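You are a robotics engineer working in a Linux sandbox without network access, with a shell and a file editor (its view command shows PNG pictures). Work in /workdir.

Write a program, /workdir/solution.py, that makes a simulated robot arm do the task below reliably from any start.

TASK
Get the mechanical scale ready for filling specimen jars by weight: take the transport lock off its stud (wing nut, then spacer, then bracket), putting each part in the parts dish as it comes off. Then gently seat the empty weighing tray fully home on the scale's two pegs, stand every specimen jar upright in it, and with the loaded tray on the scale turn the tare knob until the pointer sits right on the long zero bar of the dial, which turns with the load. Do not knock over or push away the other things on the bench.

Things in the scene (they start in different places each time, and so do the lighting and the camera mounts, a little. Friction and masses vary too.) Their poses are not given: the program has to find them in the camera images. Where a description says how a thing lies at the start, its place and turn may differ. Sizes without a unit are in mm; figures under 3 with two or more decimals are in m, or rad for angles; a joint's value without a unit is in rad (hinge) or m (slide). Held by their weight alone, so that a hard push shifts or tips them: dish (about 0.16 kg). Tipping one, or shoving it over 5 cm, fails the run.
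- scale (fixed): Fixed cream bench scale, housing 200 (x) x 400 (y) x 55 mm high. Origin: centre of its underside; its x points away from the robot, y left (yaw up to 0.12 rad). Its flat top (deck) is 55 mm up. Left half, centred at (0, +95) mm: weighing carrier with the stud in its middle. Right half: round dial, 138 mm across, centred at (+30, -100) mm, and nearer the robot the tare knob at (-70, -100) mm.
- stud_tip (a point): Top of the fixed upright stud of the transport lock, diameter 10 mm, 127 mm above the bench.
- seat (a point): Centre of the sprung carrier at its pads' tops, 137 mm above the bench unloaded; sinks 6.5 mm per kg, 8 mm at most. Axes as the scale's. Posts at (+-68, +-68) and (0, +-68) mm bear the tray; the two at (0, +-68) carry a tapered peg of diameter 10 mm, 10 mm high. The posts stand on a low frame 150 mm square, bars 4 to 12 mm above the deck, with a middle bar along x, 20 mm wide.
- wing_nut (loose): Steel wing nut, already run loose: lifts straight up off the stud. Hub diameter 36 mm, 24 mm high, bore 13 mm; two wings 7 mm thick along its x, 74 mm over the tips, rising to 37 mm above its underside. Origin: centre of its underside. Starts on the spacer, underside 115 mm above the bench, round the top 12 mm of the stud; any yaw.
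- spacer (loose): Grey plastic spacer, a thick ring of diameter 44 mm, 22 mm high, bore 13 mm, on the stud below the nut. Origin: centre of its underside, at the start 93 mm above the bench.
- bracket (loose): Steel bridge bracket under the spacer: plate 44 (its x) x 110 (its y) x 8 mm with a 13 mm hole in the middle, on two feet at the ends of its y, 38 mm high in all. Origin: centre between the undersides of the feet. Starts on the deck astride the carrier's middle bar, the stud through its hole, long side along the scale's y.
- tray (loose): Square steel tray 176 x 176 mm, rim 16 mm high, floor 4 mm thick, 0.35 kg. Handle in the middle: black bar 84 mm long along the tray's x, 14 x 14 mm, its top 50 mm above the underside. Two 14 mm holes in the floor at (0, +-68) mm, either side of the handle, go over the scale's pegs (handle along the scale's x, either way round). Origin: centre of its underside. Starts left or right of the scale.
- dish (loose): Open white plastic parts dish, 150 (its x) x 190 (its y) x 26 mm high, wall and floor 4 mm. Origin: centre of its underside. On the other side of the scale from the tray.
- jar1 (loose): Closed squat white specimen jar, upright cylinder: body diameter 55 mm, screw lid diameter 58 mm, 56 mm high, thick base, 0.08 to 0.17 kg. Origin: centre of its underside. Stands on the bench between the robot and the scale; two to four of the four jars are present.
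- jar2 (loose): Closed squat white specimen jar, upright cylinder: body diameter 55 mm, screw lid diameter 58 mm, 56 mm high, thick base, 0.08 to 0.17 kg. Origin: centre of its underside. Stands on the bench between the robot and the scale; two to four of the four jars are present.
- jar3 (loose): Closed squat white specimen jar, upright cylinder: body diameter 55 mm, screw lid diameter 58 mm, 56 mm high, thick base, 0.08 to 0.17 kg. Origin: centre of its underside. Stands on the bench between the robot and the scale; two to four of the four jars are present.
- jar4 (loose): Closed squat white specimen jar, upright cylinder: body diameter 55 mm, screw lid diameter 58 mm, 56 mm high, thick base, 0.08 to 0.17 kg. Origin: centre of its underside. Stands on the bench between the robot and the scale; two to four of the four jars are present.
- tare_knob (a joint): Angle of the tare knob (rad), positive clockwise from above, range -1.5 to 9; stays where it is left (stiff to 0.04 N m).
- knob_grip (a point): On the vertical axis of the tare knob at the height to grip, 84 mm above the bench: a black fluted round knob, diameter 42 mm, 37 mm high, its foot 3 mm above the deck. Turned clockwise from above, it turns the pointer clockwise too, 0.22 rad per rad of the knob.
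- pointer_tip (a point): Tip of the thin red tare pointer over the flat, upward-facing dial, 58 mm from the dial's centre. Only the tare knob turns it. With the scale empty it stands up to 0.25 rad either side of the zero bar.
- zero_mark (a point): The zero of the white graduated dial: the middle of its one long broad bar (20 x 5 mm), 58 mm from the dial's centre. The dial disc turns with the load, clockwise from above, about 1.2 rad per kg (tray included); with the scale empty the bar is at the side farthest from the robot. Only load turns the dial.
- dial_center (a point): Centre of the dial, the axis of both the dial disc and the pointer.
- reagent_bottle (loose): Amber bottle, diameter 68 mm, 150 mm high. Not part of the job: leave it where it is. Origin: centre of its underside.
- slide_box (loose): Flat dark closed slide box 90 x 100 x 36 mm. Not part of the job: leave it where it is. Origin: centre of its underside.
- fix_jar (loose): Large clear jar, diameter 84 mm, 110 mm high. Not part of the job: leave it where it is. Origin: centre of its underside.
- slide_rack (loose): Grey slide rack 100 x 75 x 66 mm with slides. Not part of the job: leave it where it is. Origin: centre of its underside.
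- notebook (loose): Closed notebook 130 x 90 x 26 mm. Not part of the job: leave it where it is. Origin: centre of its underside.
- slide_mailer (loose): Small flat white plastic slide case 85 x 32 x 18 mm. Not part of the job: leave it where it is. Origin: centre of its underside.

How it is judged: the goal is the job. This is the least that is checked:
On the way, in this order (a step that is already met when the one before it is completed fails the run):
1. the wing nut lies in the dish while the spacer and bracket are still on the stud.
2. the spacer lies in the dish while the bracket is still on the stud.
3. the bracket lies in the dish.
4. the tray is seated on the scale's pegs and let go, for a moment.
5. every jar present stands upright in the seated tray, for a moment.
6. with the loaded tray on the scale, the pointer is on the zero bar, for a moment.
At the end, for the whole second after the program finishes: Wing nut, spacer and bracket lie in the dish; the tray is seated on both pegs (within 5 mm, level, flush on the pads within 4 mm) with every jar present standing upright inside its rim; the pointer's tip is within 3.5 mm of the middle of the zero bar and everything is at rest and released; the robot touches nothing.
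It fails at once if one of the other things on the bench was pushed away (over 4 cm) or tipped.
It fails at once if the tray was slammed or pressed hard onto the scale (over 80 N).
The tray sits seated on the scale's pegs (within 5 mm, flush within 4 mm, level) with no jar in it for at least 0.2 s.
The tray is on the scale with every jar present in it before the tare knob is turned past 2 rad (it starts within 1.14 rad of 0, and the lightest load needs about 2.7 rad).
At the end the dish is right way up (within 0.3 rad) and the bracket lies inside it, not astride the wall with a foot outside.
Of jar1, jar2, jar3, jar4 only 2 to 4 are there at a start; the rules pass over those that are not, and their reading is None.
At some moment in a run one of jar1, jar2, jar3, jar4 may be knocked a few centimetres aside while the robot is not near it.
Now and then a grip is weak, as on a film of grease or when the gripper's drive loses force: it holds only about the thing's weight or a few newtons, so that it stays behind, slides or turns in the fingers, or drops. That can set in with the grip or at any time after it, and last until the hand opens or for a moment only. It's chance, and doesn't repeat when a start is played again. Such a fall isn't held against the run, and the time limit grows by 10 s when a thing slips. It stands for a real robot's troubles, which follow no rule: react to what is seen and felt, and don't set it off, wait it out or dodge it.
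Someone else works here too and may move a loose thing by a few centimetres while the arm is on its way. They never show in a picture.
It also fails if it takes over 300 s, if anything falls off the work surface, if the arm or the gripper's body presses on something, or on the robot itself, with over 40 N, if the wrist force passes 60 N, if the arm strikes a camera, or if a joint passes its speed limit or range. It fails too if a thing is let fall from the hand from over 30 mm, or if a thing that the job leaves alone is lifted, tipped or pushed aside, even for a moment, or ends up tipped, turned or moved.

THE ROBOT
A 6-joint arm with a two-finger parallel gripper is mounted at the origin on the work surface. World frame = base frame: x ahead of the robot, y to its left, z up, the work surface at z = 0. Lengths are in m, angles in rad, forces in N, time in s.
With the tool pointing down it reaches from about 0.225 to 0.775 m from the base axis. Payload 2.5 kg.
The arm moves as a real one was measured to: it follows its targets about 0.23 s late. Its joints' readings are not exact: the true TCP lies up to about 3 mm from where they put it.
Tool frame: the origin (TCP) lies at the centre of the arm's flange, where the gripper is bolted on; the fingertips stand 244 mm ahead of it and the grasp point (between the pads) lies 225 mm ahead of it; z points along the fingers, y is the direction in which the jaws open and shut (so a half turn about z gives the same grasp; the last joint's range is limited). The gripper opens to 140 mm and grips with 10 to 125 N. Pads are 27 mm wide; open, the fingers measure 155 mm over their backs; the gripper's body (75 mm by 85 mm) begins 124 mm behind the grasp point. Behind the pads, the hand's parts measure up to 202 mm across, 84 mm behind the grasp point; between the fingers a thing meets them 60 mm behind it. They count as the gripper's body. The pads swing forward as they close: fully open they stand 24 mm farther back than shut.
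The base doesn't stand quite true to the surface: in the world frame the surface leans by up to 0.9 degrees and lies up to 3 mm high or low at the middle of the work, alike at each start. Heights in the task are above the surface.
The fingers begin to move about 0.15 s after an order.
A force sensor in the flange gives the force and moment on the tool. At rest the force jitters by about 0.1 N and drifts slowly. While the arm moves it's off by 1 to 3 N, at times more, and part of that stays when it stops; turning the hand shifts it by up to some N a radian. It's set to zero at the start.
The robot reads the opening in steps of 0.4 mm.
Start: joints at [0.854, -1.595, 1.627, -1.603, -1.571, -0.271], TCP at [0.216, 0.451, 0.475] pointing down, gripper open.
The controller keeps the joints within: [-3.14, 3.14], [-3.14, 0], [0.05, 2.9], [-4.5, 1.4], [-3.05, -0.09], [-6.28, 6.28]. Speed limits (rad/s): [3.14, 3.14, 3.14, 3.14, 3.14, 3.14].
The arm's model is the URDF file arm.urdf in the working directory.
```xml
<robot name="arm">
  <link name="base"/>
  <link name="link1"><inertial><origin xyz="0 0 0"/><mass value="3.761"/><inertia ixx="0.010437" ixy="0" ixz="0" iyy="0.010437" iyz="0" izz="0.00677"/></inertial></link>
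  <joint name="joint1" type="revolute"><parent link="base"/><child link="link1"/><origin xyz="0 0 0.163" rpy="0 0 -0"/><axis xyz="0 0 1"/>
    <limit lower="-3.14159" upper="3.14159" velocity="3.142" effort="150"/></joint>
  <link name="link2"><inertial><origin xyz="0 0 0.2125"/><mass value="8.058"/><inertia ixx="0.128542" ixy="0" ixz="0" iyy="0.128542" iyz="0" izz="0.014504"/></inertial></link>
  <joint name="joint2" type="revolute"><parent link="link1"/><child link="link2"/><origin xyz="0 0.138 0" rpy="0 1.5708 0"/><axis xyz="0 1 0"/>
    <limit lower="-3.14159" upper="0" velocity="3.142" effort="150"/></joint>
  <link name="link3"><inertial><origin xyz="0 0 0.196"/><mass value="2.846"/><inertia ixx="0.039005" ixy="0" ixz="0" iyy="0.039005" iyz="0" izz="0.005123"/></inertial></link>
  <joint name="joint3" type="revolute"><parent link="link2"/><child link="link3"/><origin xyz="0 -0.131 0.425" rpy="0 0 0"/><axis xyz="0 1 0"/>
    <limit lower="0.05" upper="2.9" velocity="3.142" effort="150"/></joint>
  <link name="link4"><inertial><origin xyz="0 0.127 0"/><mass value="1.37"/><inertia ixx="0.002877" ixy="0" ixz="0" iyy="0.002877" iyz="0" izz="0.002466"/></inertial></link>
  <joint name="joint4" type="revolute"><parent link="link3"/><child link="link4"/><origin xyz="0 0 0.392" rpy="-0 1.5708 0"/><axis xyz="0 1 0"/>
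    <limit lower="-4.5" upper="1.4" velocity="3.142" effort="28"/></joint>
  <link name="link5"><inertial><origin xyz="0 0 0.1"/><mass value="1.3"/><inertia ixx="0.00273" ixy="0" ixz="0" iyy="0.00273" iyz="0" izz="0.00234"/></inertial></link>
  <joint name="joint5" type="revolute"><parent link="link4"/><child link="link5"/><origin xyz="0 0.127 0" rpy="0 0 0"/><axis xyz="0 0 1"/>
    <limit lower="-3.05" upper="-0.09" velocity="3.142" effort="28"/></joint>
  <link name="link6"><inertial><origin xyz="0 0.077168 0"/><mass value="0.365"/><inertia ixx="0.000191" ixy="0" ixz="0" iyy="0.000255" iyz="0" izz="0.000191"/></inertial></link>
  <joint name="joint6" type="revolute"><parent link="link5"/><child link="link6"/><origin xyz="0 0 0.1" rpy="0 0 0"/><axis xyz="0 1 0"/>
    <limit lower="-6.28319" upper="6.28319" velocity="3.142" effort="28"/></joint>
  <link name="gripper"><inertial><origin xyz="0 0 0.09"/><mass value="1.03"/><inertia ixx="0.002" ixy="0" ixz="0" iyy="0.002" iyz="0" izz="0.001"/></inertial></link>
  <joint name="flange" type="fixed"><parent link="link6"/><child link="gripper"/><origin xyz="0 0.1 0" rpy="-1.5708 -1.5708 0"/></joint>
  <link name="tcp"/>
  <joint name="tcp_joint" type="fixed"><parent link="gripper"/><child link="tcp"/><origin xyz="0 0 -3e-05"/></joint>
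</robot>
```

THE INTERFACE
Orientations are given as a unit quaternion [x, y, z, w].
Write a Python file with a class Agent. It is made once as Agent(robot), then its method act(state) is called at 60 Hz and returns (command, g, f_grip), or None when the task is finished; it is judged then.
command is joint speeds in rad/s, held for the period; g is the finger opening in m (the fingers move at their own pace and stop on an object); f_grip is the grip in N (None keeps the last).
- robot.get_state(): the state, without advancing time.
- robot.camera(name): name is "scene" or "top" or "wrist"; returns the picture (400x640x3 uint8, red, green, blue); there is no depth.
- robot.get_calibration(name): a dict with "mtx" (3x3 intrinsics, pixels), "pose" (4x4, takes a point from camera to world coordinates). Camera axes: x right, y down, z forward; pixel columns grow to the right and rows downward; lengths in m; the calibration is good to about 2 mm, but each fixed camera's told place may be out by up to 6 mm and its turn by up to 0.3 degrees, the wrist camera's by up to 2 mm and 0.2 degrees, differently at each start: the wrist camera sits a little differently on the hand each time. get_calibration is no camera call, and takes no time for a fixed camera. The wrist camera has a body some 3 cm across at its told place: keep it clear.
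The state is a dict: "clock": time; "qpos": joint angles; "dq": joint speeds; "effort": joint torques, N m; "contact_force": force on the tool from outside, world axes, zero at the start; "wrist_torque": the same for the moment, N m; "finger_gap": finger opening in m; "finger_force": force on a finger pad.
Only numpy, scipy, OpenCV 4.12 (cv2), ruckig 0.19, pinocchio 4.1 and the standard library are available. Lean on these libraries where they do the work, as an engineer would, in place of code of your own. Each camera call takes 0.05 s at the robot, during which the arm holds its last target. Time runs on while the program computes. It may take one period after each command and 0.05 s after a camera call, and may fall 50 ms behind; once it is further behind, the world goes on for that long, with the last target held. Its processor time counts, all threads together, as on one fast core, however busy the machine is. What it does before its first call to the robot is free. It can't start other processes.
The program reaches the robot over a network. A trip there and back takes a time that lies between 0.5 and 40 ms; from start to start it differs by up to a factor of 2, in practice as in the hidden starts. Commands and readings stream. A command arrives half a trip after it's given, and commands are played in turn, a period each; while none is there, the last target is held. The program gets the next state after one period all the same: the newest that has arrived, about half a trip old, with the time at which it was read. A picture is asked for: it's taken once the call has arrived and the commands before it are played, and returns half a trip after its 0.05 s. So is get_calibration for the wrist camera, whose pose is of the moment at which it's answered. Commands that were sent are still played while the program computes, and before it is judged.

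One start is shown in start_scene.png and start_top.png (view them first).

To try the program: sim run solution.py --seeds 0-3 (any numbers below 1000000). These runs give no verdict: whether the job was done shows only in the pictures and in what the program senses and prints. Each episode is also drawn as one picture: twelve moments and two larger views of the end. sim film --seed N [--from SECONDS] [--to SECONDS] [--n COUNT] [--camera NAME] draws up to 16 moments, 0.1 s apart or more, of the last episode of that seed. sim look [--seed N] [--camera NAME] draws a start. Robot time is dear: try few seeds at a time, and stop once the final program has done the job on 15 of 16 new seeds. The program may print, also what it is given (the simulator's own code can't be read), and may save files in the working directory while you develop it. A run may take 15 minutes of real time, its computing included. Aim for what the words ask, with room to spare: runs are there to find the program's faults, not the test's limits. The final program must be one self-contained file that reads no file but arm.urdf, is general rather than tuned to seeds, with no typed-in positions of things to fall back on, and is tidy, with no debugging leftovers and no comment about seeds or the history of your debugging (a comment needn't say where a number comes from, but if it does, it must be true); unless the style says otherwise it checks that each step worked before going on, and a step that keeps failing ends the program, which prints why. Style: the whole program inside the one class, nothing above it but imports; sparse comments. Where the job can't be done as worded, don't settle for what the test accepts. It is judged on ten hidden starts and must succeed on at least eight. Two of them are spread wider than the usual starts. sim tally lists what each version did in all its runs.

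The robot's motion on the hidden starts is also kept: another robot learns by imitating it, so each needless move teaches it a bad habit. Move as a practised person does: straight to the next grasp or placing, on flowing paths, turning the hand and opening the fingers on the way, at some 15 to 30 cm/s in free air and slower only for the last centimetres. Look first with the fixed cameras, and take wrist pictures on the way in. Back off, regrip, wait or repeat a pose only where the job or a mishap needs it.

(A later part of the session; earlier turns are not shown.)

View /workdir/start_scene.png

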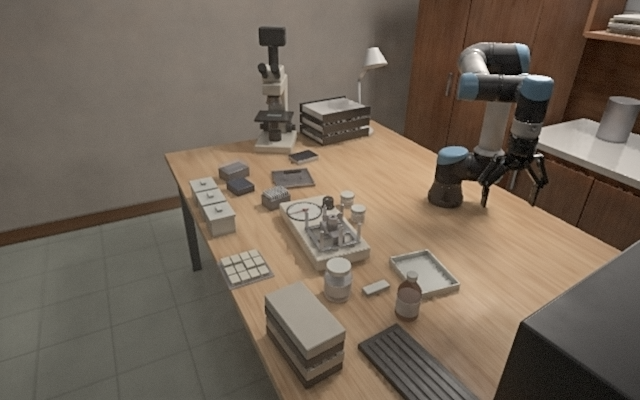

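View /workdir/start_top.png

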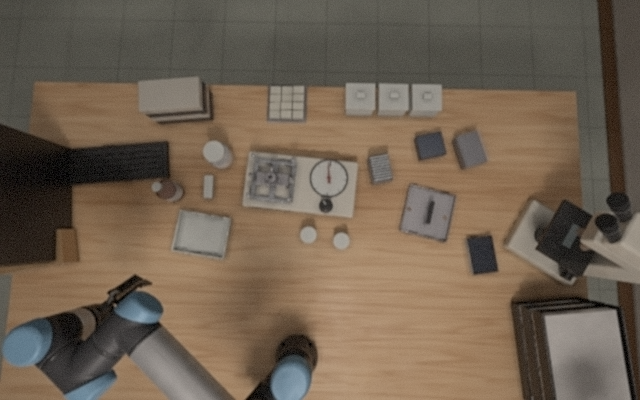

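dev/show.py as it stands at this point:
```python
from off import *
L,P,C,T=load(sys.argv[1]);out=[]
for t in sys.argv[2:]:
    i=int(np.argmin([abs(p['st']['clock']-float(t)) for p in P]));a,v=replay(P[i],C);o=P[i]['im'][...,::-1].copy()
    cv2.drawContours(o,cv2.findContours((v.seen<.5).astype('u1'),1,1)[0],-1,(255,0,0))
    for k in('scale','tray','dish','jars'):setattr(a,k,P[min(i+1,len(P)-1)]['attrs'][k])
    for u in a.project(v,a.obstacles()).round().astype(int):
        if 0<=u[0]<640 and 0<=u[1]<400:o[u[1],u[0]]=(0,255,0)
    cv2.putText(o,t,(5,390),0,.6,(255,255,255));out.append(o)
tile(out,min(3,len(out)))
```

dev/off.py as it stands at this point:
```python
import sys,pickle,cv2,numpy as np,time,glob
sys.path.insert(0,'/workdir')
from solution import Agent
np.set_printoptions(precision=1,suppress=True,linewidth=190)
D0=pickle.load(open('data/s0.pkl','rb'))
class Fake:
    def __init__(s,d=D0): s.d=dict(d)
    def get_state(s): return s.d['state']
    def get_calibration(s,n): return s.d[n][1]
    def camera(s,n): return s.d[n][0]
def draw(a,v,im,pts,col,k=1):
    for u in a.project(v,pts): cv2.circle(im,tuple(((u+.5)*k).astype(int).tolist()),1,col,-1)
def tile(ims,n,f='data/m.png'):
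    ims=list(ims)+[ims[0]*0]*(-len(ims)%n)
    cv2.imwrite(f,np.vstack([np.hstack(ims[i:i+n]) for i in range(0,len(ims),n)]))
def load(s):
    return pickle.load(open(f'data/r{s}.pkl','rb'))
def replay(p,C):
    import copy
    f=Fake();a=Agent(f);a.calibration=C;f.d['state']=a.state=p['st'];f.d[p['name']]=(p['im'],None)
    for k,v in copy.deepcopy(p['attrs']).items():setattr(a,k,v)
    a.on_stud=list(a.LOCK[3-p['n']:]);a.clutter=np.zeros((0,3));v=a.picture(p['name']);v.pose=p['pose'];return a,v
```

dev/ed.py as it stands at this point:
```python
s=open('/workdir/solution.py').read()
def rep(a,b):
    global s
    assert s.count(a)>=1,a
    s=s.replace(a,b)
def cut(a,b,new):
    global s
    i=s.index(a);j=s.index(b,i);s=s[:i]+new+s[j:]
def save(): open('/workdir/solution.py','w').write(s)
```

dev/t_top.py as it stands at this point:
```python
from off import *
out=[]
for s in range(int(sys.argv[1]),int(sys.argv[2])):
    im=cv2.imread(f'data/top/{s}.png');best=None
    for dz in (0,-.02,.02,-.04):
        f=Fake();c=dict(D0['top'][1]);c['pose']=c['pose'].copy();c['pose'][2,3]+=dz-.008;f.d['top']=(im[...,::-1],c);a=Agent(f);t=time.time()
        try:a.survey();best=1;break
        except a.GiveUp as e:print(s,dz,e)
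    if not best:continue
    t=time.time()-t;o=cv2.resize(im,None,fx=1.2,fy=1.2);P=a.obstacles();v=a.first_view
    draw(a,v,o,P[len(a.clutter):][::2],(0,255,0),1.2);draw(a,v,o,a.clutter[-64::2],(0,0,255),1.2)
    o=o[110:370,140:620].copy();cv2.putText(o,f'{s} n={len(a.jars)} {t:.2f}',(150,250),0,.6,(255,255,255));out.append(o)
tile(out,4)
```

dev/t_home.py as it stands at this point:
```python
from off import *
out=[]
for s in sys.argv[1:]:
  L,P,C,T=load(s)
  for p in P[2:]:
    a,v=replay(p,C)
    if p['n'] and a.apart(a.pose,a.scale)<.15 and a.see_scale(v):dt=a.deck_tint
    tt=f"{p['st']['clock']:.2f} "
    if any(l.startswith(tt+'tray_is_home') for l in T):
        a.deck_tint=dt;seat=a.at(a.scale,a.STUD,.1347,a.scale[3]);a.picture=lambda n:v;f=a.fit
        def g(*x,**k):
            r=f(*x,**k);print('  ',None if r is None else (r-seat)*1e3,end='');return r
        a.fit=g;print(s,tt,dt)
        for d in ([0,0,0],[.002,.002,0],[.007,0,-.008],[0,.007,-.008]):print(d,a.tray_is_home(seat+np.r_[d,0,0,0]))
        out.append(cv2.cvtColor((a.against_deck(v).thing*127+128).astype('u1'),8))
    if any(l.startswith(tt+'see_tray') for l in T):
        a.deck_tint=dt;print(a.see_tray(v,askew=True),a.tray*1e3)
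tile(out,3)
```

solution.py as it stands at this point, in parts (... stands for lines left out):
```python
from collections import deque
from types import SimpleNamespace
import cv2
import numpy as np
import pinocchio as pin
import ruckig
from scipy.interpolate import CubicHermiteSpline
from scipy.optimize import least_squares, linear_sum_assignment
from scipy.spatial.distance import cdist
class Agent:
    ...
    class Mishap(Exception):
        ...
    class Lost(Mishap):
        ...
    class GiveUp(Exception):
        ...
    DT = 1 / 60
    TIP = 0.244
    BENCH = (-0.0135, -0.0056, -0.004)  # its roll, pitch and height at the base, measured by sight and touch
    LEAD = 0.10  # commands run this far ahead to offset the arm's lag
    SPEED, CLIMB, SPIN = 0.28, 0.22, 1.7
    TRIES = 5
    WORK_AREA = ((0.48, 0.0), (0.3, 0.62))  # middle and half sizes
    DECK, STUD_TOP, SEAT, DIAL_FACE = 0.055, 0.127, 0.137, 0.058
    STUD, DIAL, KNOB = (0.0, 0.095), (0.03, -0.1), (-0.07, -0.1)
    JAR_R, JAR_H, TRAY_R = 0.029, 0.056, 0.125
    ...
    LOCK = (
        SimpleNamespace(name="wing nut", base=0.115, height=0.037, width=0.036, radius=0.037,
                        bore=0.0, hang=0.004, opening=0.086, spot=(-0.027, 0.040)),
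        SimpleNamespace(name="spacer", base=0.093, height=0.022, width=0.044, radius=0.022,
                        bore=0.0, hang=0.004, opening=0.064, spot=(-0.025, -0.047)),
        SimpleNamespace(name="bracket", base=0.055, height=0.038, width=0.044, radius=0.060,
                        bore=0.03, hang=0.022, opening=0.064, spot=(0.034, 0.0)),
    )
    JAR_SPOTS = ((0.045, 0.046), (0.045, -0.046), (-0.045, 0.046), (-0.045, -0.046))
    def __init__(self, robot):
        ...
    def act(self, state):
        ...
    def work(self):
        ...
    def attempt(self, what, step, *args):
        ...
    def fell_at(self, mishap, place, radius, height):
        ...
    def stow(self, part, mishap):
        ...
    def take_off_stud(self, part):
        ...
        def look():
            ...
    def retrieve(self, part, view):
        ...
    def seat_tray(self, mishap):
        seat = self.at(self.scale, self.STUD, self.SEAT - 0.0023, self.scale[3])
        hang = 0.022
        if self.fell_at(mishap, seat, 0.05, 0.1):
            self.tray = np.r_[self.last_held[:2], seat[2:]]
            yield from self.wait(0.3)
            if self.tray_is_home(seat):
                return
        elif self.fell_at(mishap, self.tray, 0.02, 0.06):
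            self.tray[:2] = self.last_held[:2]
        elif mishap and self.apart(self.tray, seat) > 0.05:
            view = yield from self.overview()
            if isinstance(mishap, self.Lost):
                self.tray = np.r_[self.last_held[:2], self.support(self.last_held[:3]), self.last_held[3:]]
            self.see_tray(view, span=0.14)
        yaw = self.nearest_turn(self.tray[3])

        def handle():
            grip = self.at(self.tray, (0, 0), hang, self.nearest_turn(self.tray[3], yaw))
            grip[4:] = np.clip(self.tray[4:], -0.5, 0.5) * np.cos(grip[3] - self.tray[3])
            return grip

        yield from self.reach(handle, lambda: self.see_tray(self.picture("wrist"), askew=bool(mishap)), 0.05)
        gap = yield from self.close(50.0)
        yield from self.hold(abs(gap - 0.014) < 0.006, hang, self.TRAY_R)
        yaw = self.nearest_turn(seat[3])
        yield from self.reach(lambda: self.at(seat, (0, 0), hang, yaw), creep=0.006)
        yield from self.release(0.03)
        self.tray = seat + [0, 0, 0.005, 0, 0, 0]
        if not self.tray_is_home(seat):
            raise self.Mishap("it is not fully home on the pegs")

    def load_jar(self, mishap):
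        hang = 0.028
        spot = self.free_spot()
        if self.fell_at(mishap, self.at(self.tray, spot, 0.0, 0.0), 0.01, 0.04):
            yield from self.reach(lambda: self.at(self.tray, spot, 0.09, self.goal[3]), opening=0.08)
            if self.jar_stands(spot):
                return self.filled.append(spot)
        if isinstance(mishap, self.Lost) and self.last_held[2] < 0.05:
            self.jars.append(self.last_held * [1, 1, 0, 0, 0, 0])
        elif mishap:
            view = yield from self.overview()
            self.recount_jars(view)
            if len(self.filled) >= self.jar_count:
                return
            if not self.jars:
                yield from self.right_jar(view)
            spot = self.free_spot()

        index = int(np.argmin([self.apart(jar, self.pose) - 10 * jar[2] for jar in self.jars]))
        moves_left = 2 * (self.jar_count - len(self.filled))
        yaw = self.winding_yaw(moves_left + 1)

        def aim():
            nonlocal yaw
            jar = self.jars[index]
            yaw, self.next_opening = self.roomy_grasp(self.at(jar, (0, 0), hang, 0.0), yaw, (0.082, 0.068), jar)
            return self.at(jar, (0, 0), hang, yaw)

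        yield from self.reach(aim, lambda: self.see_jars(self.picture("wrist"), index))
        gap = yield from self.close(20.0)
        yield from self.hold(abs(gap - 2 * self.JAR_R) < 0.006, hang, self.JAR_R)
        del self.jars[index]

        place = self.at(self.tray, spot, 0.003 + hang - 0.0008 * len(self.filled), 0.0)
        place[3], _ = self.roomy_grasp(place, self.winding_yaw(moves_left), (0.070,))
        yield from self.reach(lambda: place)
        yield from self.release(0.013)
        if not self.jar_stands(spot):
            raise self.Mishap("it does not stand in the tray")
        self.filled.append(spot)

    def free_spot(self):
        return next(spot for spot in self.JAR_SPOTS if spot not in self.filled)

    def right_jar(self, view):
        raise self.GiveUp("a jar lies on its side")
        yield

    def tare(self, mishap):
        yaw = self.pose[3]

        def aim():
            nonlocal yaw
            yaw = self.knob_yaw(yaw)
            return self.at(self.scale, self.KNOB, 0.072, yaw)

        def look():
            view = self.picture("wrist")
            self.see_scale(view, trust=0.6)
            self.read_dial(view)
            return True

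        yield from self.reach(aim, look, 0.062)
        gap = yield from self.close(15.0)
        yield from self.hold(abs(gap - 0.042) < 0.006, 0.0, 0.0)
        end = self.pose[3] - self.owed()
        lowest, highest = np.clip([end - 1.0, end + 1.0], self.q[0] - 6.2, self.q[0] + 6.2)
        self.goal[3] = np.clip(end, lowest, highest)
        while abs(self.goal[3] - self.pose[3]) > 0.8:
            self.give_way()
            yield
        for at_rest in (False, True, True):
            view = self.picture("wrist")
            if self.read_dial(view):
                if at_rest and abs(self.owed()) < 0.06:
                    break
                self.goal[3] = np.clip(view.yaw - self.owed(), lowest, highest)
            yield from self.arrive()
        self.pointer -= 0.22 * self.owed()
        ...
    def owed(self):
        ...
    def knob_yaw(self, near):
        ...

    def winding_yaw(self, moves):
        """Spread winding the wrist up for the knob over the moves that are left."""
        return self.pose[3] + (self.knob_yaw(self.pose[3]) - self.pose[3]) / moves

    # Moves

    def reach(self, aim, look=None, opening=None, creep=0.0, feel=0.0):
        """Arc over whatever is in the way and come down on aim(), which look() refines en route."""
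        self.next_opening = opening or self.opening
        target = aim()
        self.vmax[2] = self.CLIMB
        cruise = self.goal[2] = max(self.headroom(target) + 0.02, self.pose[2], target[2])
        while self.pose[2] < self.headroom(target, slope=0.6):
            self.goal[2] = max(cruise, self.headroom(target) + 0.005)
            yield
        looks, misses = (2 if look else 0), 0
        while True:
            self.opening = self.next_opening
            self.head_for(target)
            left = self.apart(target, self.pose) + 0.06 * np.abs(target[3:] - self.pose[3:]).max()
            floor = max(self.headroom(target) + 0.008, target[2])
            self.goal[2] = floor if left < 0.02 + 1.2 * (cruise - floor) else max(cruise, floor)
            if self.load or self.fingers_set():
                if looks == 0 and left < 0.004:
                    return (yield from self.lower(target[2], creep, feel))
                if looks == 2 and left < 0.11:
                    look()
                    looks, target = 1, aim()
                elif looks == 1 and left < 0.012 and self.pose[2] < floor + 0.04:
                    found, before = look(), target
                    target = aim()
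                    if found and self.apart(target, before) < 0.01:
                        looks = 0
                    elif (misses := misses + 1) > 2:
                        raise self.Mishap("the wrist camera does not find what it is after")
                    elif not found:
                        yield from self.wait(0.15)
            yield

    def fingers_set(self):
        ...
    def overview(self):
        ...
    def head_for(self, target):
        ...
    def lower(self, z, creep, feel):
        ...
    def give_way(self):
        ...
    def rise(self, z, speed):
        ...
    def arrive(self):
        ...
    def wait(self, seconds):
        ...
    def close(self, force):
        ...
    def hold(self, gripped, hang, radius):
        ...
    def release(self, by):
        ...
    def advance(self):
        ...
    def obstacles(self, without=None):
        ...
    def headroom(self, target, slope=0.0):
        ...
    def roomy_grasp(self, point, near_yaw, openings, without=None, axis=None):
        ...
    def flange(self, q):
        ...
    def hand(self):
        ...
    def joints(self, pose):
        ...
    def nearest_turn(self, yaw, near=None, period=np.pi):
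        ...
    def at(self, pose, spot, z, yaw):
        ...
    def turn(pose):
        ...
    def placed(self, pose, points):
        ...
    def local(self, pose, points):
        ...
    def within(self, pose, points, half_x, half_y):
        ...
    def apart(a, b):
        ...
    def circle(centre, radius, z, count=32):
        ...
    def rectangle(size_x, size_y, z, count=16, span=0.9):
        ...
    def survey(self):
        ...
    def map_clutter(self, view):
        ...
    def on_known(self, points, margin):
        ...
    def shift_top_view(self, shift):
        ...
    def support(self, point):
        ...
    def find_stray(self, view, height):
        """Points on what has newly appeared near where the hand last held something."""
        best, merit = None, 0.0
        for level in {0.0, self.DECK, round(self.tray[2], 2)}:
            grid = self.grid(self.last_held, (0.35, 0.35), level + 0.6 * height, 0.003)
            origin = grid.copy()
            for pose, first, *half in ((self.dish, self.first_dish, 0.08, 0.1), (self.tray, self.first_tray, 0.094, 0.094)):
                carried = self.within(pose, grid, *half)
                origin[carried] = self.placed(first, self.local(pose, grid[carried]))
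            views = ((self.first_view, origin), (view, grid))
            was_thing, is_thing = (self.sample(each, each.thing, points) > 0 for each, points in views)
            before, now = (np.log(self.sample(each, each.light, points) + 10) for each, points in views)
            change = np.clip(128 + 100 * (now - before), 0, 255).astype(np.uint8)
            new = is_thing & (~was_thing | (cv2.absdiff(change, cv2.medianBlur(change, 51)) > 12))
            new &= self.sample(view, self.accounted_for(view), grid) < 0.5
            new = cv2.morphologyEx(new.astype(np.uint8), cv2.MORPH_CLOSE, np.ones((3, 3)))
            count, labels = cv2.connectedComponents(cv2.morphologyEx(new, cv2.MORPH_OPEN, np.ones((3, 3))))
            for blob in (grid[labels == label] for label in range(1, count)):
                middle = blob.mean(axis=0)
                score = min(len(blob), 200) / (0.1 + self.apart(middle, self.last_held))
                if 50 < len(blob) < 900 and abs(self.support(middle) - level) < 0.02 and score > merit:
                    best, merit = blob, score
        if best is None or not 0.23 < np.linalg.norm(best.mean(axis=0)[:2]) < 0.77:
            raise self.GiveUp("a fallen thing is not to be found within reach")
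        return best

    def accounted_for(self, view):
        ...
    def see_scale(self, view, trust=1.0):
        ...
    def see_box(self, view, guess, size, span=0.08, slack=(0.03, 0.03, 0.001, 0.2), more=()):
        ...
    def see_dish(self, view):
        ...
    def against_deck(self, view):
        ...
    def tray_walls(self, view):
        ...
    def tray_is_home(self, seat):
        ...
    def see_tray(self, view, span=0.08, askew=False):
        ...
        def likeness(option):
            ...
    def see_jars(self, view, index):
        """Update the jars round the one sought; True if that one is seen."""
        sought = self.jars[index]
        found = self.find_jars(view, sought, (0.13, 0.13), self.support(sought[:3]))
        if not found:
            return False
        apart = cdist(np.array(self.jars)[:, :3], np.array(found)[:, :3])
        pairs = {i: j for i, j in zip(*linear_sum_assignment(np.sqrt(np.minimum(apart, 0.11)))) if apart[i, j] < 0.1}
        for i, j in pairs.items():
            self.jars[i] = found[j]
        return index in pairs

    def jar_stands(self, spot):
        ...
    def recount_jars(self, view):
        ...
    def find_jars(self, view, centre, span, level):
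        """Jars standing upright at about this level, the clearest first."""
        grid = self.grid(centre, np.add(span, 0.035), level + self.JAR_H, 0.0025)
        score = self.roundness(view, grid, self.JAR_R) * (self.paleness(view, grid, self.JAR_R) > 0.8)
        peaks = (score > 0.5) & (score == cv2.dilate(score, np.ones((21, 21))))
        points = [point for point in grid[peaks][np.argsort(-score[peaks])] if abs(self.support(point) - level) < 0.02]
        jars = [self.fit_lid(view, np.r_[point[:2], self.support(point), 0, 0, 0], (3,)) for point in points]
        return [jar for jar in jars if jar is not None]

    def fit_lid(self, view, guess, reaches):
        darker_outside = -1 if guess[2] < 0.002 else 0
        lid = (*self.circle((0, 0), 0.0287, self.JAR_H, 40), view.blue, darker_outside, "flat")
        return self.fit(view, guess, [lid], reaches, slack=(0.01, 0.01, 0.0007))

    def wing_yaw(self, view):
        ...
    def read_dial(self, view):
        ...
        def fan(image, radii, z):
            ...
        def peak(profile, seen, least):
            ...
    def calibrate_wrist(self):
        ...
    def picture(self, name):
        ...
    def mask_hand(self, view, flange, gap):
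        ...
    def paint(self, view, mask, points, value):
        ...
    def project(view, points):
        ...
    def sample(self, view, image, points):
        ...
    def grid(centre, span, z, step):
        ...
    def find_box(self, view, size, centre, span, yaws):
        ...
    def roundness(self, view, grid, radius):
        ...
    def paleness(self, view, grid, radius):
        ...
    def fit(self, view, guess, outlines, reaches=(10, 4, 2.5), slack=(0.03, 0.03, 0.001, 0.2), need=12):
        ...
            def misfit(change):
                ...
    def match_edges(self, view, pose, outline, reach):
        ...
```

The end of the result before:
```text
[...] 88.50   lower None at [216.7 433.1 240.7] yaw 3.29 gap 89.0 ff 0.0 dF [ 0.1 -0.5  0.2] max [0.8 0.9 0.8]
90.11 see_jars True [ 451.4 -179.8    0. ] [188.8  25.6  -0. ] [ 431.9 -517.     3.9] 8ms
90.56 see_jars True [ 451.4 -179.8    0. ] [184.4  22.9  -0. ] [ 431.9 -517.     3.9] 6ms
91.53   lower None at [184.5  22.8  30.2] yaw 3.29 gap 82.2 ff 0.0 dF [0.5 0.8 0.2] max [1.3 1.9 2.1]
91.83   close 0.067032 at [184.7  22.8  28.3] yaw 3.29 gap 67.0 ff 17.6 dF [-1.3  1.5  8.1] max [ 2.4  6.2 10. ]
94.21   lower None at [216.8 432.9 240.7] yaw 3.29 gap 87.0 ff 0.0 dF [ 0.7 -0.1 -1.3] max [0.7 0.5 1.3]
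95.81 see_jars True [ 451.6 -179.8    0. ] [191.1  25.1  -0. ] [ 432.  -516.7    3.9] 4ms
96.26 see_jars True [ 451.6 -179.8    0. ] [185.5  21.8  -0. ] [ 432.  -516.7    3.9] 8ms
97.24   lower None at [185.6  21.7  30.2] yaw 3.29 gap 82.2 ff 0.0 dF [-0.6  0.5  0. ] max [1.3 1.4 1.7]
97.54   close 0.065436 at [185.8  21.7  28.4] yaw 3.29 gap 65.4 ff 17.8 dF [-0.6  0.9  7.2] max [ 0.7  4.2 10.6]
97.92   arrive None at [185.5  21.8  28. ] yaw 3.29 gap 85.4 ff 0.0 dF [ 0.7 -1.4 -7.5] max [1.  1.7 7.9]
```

```bash
cd /workdir; python3 dev/show.py 4 9.49 28.48 48.59 64.42 70.88 78.57 80.03 84.88 96.26
```

View /workdir/data/m.png

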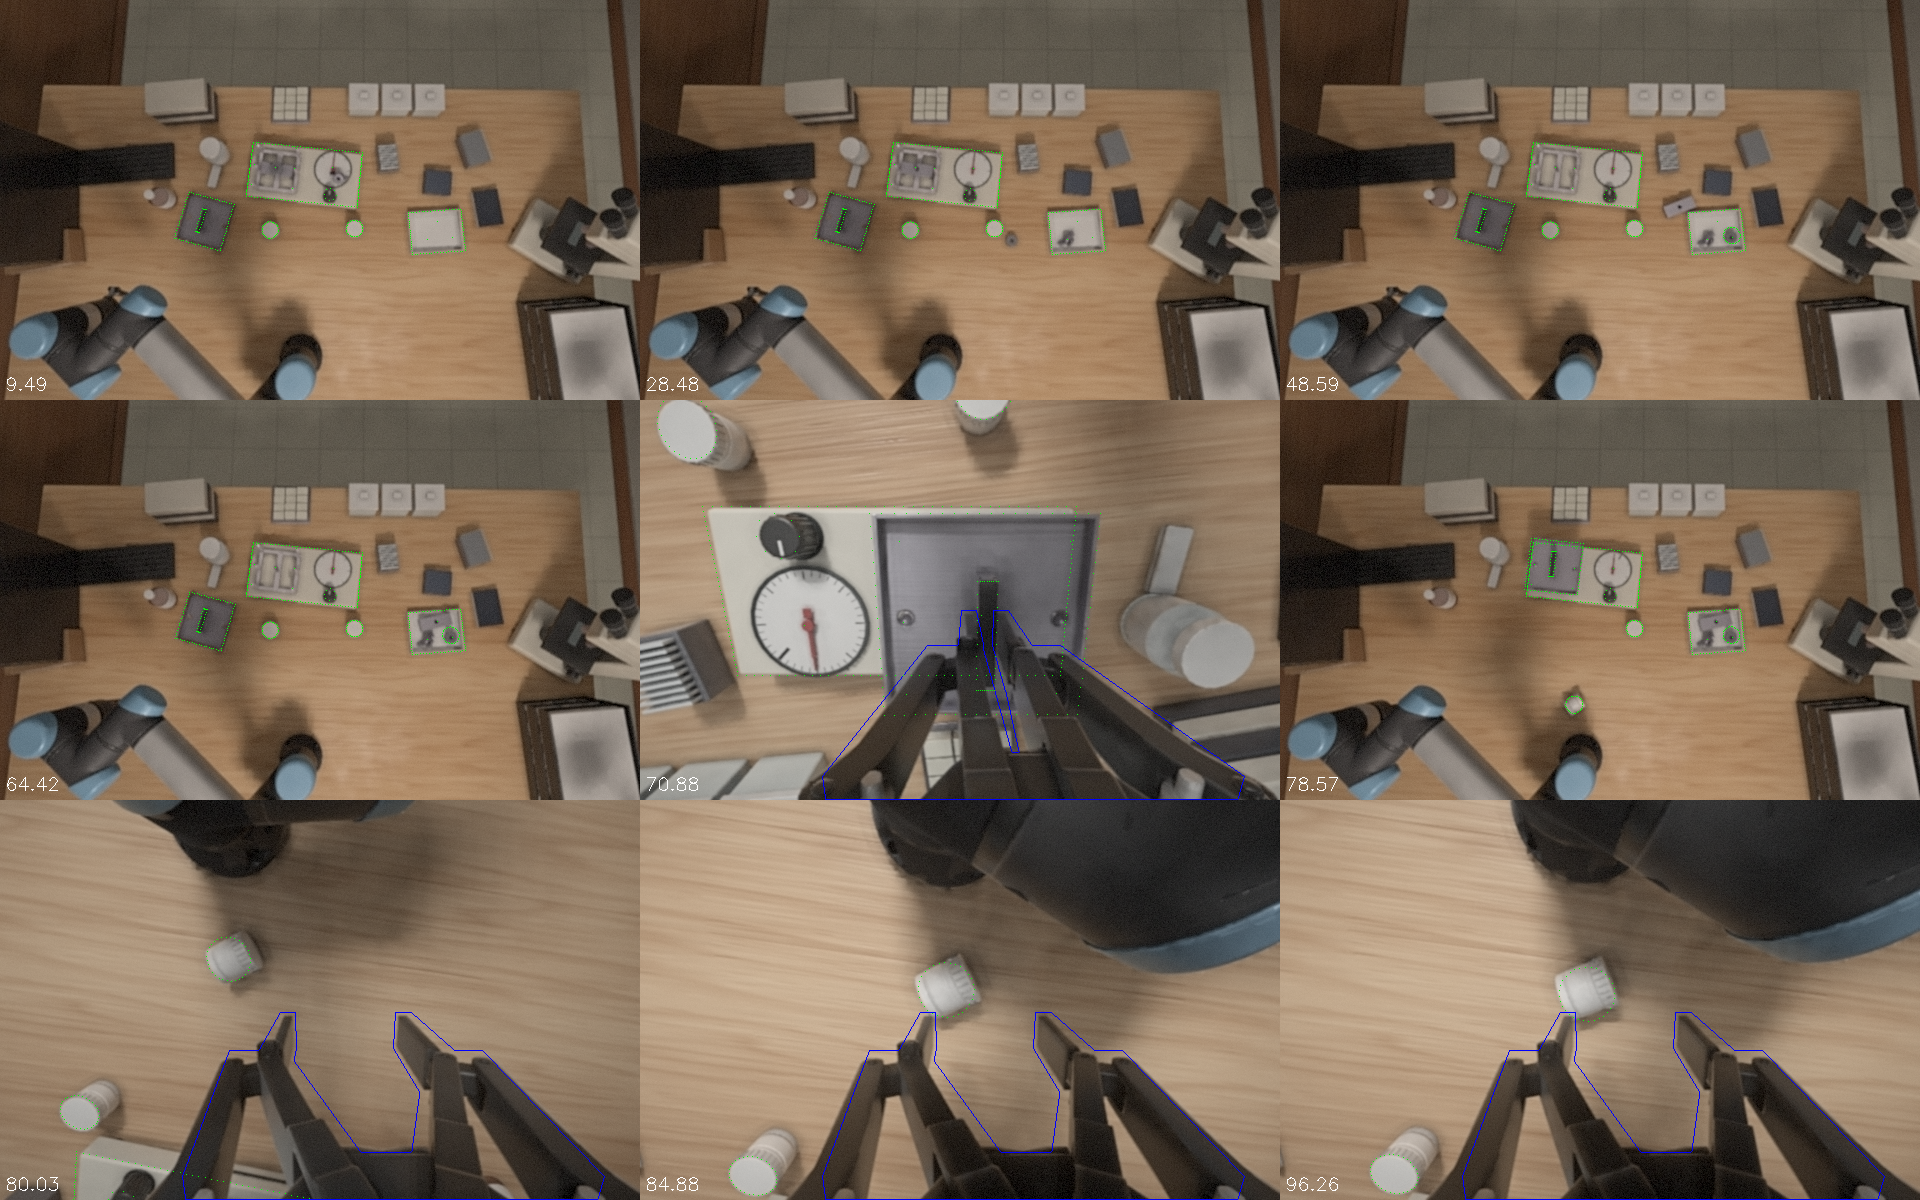

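```bash
cd /workdir; cat > dev/t_jar.py <<'E'
from off import *
def stats(a,v,c,sp):
    g=a.grid(c,np.add(sp,.035),.056,.0025);sc=a.roundness(v,g,.029)*(a.paleness(v,g,.029)>.8);pk=(sc>.35)&(sc==cv2.dilate(sc,np.ones((21,21))));r=[]
    for p,s in zip(g[pk],sc[pk]):
        if a.support(p)>0:continue
        d=a.sample(v,v.blue,np.vstack([a.circle(p,k,.056)[0] for k in (.012,.021)]));r.append((round(float(s),2),round(float(d.std()/d.mean()),3)))
    return sorted(r)[::-1]
good=[];bad=[]
for s in range(3,61):
    f=Fake();c=dict(D0['top'][1]);c['pose']=c['pose'].copy();c['pose'][2,3]-=.008;f.d['top']=(cv2.imread(f'data/top/{s}.png')[...,::-1],c);a=Agent(f);a.survey()
    r=stats(a,a.first_view,*a.WORK_AREA);good+=r[:len(a.jars)];bad+=r[len(a.jars):]
print(sorted(good)[:12],sorted(bad)[::-1][:10])
out=[]
for s in (3,4,5):
  L,P,C,T=load(s)
  for p in P:
    tt=f"{p['st']['clock']:.2f} ";a,v=replay(p,C)
    if any(l.startswith(tt+'see_jars') for l in T):print(s,tt,stats(a,v,a.goal,(.1,.1)))
    elif p['name']=='top' and p['st']['clock']>70:print(s,tt,'top',stats(a,v,*a.WORK_AREA))
    else:continue
    if s==4 and p['st']['clock']>78:
        u=a.project(v,np.array([.184,.023,.03]));out.append(cv2.resize(cv2.getRectSubPix(p['im'][...,::-1].copy(),(90,90),tuple(u)),None,fx=4,fy=4,interpolation=cv2.INTER_CUBIC))
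tile(out[:8],4)
E
python3 dev/t_jar.py
```

View /workdir/data/m.png

```text
[(0.74, 0.054), (0.82, 0.012), (0.84, 0.011), (0.85, 0.01), (0.85, 0.018), (0.85, 0.058), (0.86, 0.013), (0.87, 0.018), (0.88, 0.014), (0.89, 0.014), (0.89, 0.016), (0.89, 0.021)] [(0.5, 0.086), (0.49, 0.166), (0.49, 0.091), (0.47, 0.344), (0.47, 0.083), (0.47, 0.045), (0.47, 0.039), (0.47, 0.012), (0.46, 0.066), (0.46, 0.043)]
3 32.80  [(0.95, 0.009), (0.72, 0.013)]
3 33.33  [(0.95, 0.013), (0.92, 0.008)]
3 39.49  [(0.91, 0.008)]
3 40.29  [(0.92, 0.015)]
3 42.51  [(0.92, 0.015)]
3 42.64  [(0.93, 0.017)]
3 48.55  [(0.93, 0.008), (0.67, 0.034)]
3 49.37  [(0.94, 0.006), (0.93, 0.053)]
3 55.52  [(0.93, 0.021)]
3 56.19  [(0.94, 0.008)]
4 71.87  [(0.96, 0.015)]
4 72.68  [(0.93, 0.033)]
4 78.57  top [(0.96, 0.01), (0.7, 0.109), (0.46, 0.077), (0.44, 0.012), (0.36, 0.582), (0.36, 0.168), (0.36, 0.056), (0.36, 0.032)]
4 80.03  [(0.58, 0.101)]
4 80.47  [(0.59, 0.117)]
4 80.69  [(0.57, 0.123)]
4 80.91  [(0.57, 0.115)]
4 82.98  top [(0.96, 0.011), (0.7, 0.11), (0.45, 0.076), (0.44, 0.017), (0.39, 0.522), (0.36, 0.055), (0.36, 0.033)]
4 84.43  [(0.6, 0.103)]
4 84.88  [(0.58, 0.117)]
4 88.65  top [(0.96, 0.012), (0.72, 0.108), (0.46, 0.078), (0.44, 0.012), (0.38, 0.524), (0.37, 0.054), (0.35, 0.165)]
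4 90.11  [(0.61, 0.112)]
4 90.56  [(0.57, 0.104)]
4 94.36  top [(0.96, 0.012), (0.71, 0.105), (0.46, 0.079), (0.44, 0.012), (0.39, 0.51), (0.37, 0.058), (0.37, 0.024)]
4 95.81  [(0.59, 0.103)]
4 96.26  [(0.6, 0.096)]
5 39.40  [(0.94, 0.005)]
5 40.19  [(0.95, 0.038)]
5 46.36  [(0.91, 0.004)]
5 46.99  [(0.94, 0.017)]
```

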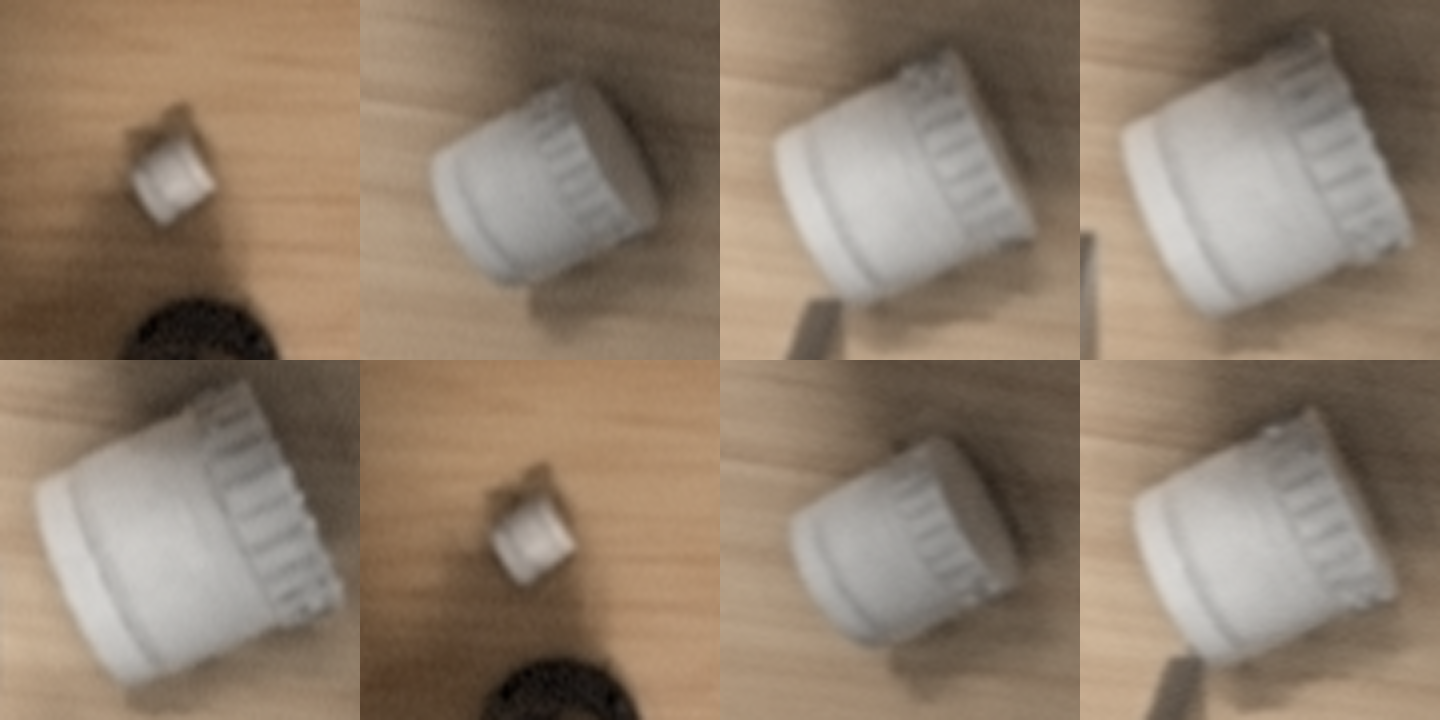

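```bash
cd /workdir/dev; python3 - <<'E'
from ed import *
cut("        points = [point for point in grid[peaks]","    def fit_lid",'''        jars = []
        for roundness, point in sorted(zip(score[peaks], grid[peaks]), key=lambda peak: -peak[0]):
            # A jar on its side looks nearly round too, but is not evenly lit.
            lid = self.sample(view, view.blue, self.grid(point, (0.016, 0.016), point[2], 0.003))
            if (roundness - 2 * min(lid.std() / lid.mean(), 0.1) > 0.56 and abs(self.support(point) - level) < 0.02
                    and not self.within(self.dish, point, 0.06, 0.08)):
                jars.append(self.fit_lid(view, np.r_[point[:2], level, 0, 0, 0], (3,)))
        return [jar for jar in jars if jar is not None]

    def lying_jar(self, view, guess):
        """Pose of a jar on its side: at its middle, with x towards the ribbed lid."""
        middle = guess[:3]
        if middle[2] < self.DECK:
            for _ in range(4):
                grid = self.grid(middle, (0.044, 0.044), middle[2], 0.002)
                on_jar = (self.sample(view, view.thing, grid) > 0) & (np.linalg.norm(grid - middle, axis=2) < 0.043)
                middle = grid[on_jar].mean(axis=0) if on_jar.any() else middle
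        along, around = np.meshgrid(np.linspace(-0.025, 0.025, 51), np.linspace(-0.75, 0.75, 45), indexing="ij")
        wall = np.dstack([along, 0.028 * np.sin(around), 0.028 * np.cos(around)])

        def ribbing(pose):
            image = np.log(self.sample(view, view.light, self.placed(pose, wall)) + 10)
            bands = np.array([image[:10].mean(axis=0), image[20:30].mean(axis=0), image[-10:].mean(axis=0)])
            base, label, lid = np.minimum(np.abs(bands - cv2.blur(bands, (9, 1)))[:, 4:-4], 0.04).mean(axis=1)
            return lid - label - base

        return max((np.r_[middle + [x, y, 0], yaw, 0, 0] for yaw in np.arange(-np.pi, np.pi, 0.06)
                    for x in (-0.002, 0.002) for y in (-0.002, 0.002)), key=ribbing)

''')
cut("    def right_jar","    def tare(",'''    def right_jar(self, view):
        """Pick up a jar that lies on its side and stand it on a free patch of the bench."""
        jar = np.r_[self.find_stray(view, self.JAR_H).mean(axis=0), self.pose[3], 0.0, 0.0]
        jar[2] = self.support(jar[:3]) + 0.028
        yield from self.reach(lambda: self.at(jar, (0, 0), 0.075, jar[3]), opening=0.085)
        jar = self.lying_jar(self.picture("wrist"), jar)
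        yaw = self.nearest_turn(jar[3], np.clip(self.pose[3], -1.5, 1.5), 2 * np.pi)
        yield from self.reach(lambda: self.at(jar, (0, 0), -0.014, yaw), over=jar[2] + 0.04)
        gap = yield from self.close(30.0)
        yield from self.hold(0.05 < gap < 0.064, 0.02, 0.04)

        # The hand lies nearly flat, square to the arm's plane, so that the jar tips onto its base.
        bearings = np.linspace(-0.9, 0.3, 13)
        places = [np.r_[0.34 * np.cos(bearing), 0.34 * np.sin(bearing), 0.031, bearing - 1.05, -1.25, 0.0]
                  for bearing in bearings]
        obstacles = self.obstacles()[:, :2]

        def room(place):
            hand = place[:2] - np.outer(np.linspace(0, 0.2, 9), [np.cos(place[3]), np.sin(place[3])])
            return cdist(hand, obstacles).min()

        place = max(places, key=room)
        place[3] = self.nearest_turn(place[3], np.clip(yaw, -1.5, 1.5), 2 * np.pi)
        yield from self.reach(lambda: self.at(place * [1, 1, 0, 0, 0, 0], (0, 0), 0.12, place[3]))
        yield from self.reach(lambda: place, over=0.1)
        yield from self.release(0.04)
        self.jars = [place * [1, 1, 0, 0, 0, 0]]
        yield from self.reach(lambda: self.at(self.jars[0], (0, 0), 0.13, place[3]))

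''')
rep("creep=0.0, feel=0.0):","over=0.0, creep=0.0, feel=0.0):")
rep("self.headroom(target) + 0.008, target[2])","self.headroom(target) + 0.008, target[2], over)")
rep("self.find_jars(view, sought, (0.13, 0.13), self.support(sought[:3]))","self.find_jars(view, sought, (0.13, 0.13), sought[2] if sought[2] > 0.02 else 0.0)")
rep("self.hold(abs(gap - 2 * self.JAR_R) < 0.006, hang","self.hold(0.055 < gap < 0.061, hang")
rep("(0.35, 0.35), level","(0.45, 0.45), level");rep("not 0.23 < np.linalg","not 0.18 < np.linalg")
rep("self.fell_at(mishap, self.tray, 0.02, 0.06)","self.fell_at(mishap, self.tray, 0.02, 0.15)")
rep("self.tray = np.r_[self.last_held[:2], self.support(self.last_held[:3]), self.last_held[3:]]","self.tray = self.last_held * [1, 1, 0, 1, 1, 1]\n                self.tray[2] = self.support(self.tray[:3]) - 0.004")
save()
E
cd ..; cat > dev/t_ly.py <<'E'
from off import *
L,P,C,T=load(4)
for p in P:
    if p['name']=='wrist' and p['st']['clock']>79:
        a,v=replay(p,C);t=time.time();print(p['st']['clock'],a.lying_jar(v,np.array([.19,.02,.028,0,0,0]))*1e3,round(time.time()-t,2))
a=Agent(Fake())
for b in (-.9,-.3,.3):
  for w in (0,2*np.pi):
    p0=a.pose.copy();p1=np.r_[.34*np.cos(b),.34*np.sin(b),.1,b-1.05+w,0,0];p2=p1.copy();p2[2],p2[4]=.031,-1.25
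    for p in np.r_[np.linspace(p0,p1,100),np.linspace(p1,p2,50)]:a.q=a.joints(p)
    print(a.q.round(2).tolist(),[a.data.oMi[i].translation*1e3 for i in (4,5,6)]);a=Agent(Fake())
E
python3 dev/t_ly.py
```

```text
80.025 [ 188.    22.5   28.  2138.4    0.     0. ] 0.05
80.475 [ 184.8   20.9   28.  2198.4    0.     0. ] 0.04
80.6917 [ 184.7   22.5   28.  2198.4    0.     0. ] 0.05
80.9083 [ 184.9   22.9   28.  2198.4    0.     0. ] 0.04
84.4333 [ 188.1   22.8   28.  2138.4    0.     0. ] 0.04
84.8833 [ 184.9   21.1   28.  2198.4    0.     0. ] 0.05
90.1083 [ 191.1   22.3   28.  2078.4    0.     0. ] 0.04
90.5583 [ 187.7   21.2   28.  2198.4    0.     0. ] 0.04
95.8083 [ 193.6   22.3   28.  2078.4    0.     0. ] 0.04
96.2583 [ 190.4   20.9   28.  2078.4    0.     0. ] 0.04
[-0.3, -1.15, 2.63, -2.81, -2.82, 1.84] [array([201.4, -54.3, 160.7]), array([238.6,  67.2, 160.7]), array([331.4,  38.8, 136.8])]
[-0.3, -1.15, 2.63, -2.81, -2.82, -4.45] [array([201.4, -54.3, 160.7]), array([238.6,  67.2, 160.7]), array([331.4,  38.8, 136.8])]
[0.3, -1.14, 2.63, -2.8, -2.82, 1.84] [array([198.4,  69.7, 159.3]), array([160.3, 190.9, 159.3]), array([252.6, 219.9, 133.9])]
[0.3, -1.14, 2.63, -2.8, -2.82, -4.44] [array([198.4,  69.7, 159.3]), array([160.3, 190.9, 159.3]), array([252.6, 219.9, 133.9])]
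[0.9, -1.13, 2.62, -2.8, -2.82, 1.84] [array([125.2, 170.4, 157.4]), array([ 25.5, 248.9, 157.4]), array([ 85.2, 324.8, 131.6])]
[0.9, -1.13, 2.62, -2.8, -2.82, -4.44] [array([125.2, 170.4, 157.4]), array([ 25.5, 248.9, 157.4]), array([ 85.2, 324.8, 131.6])]
```

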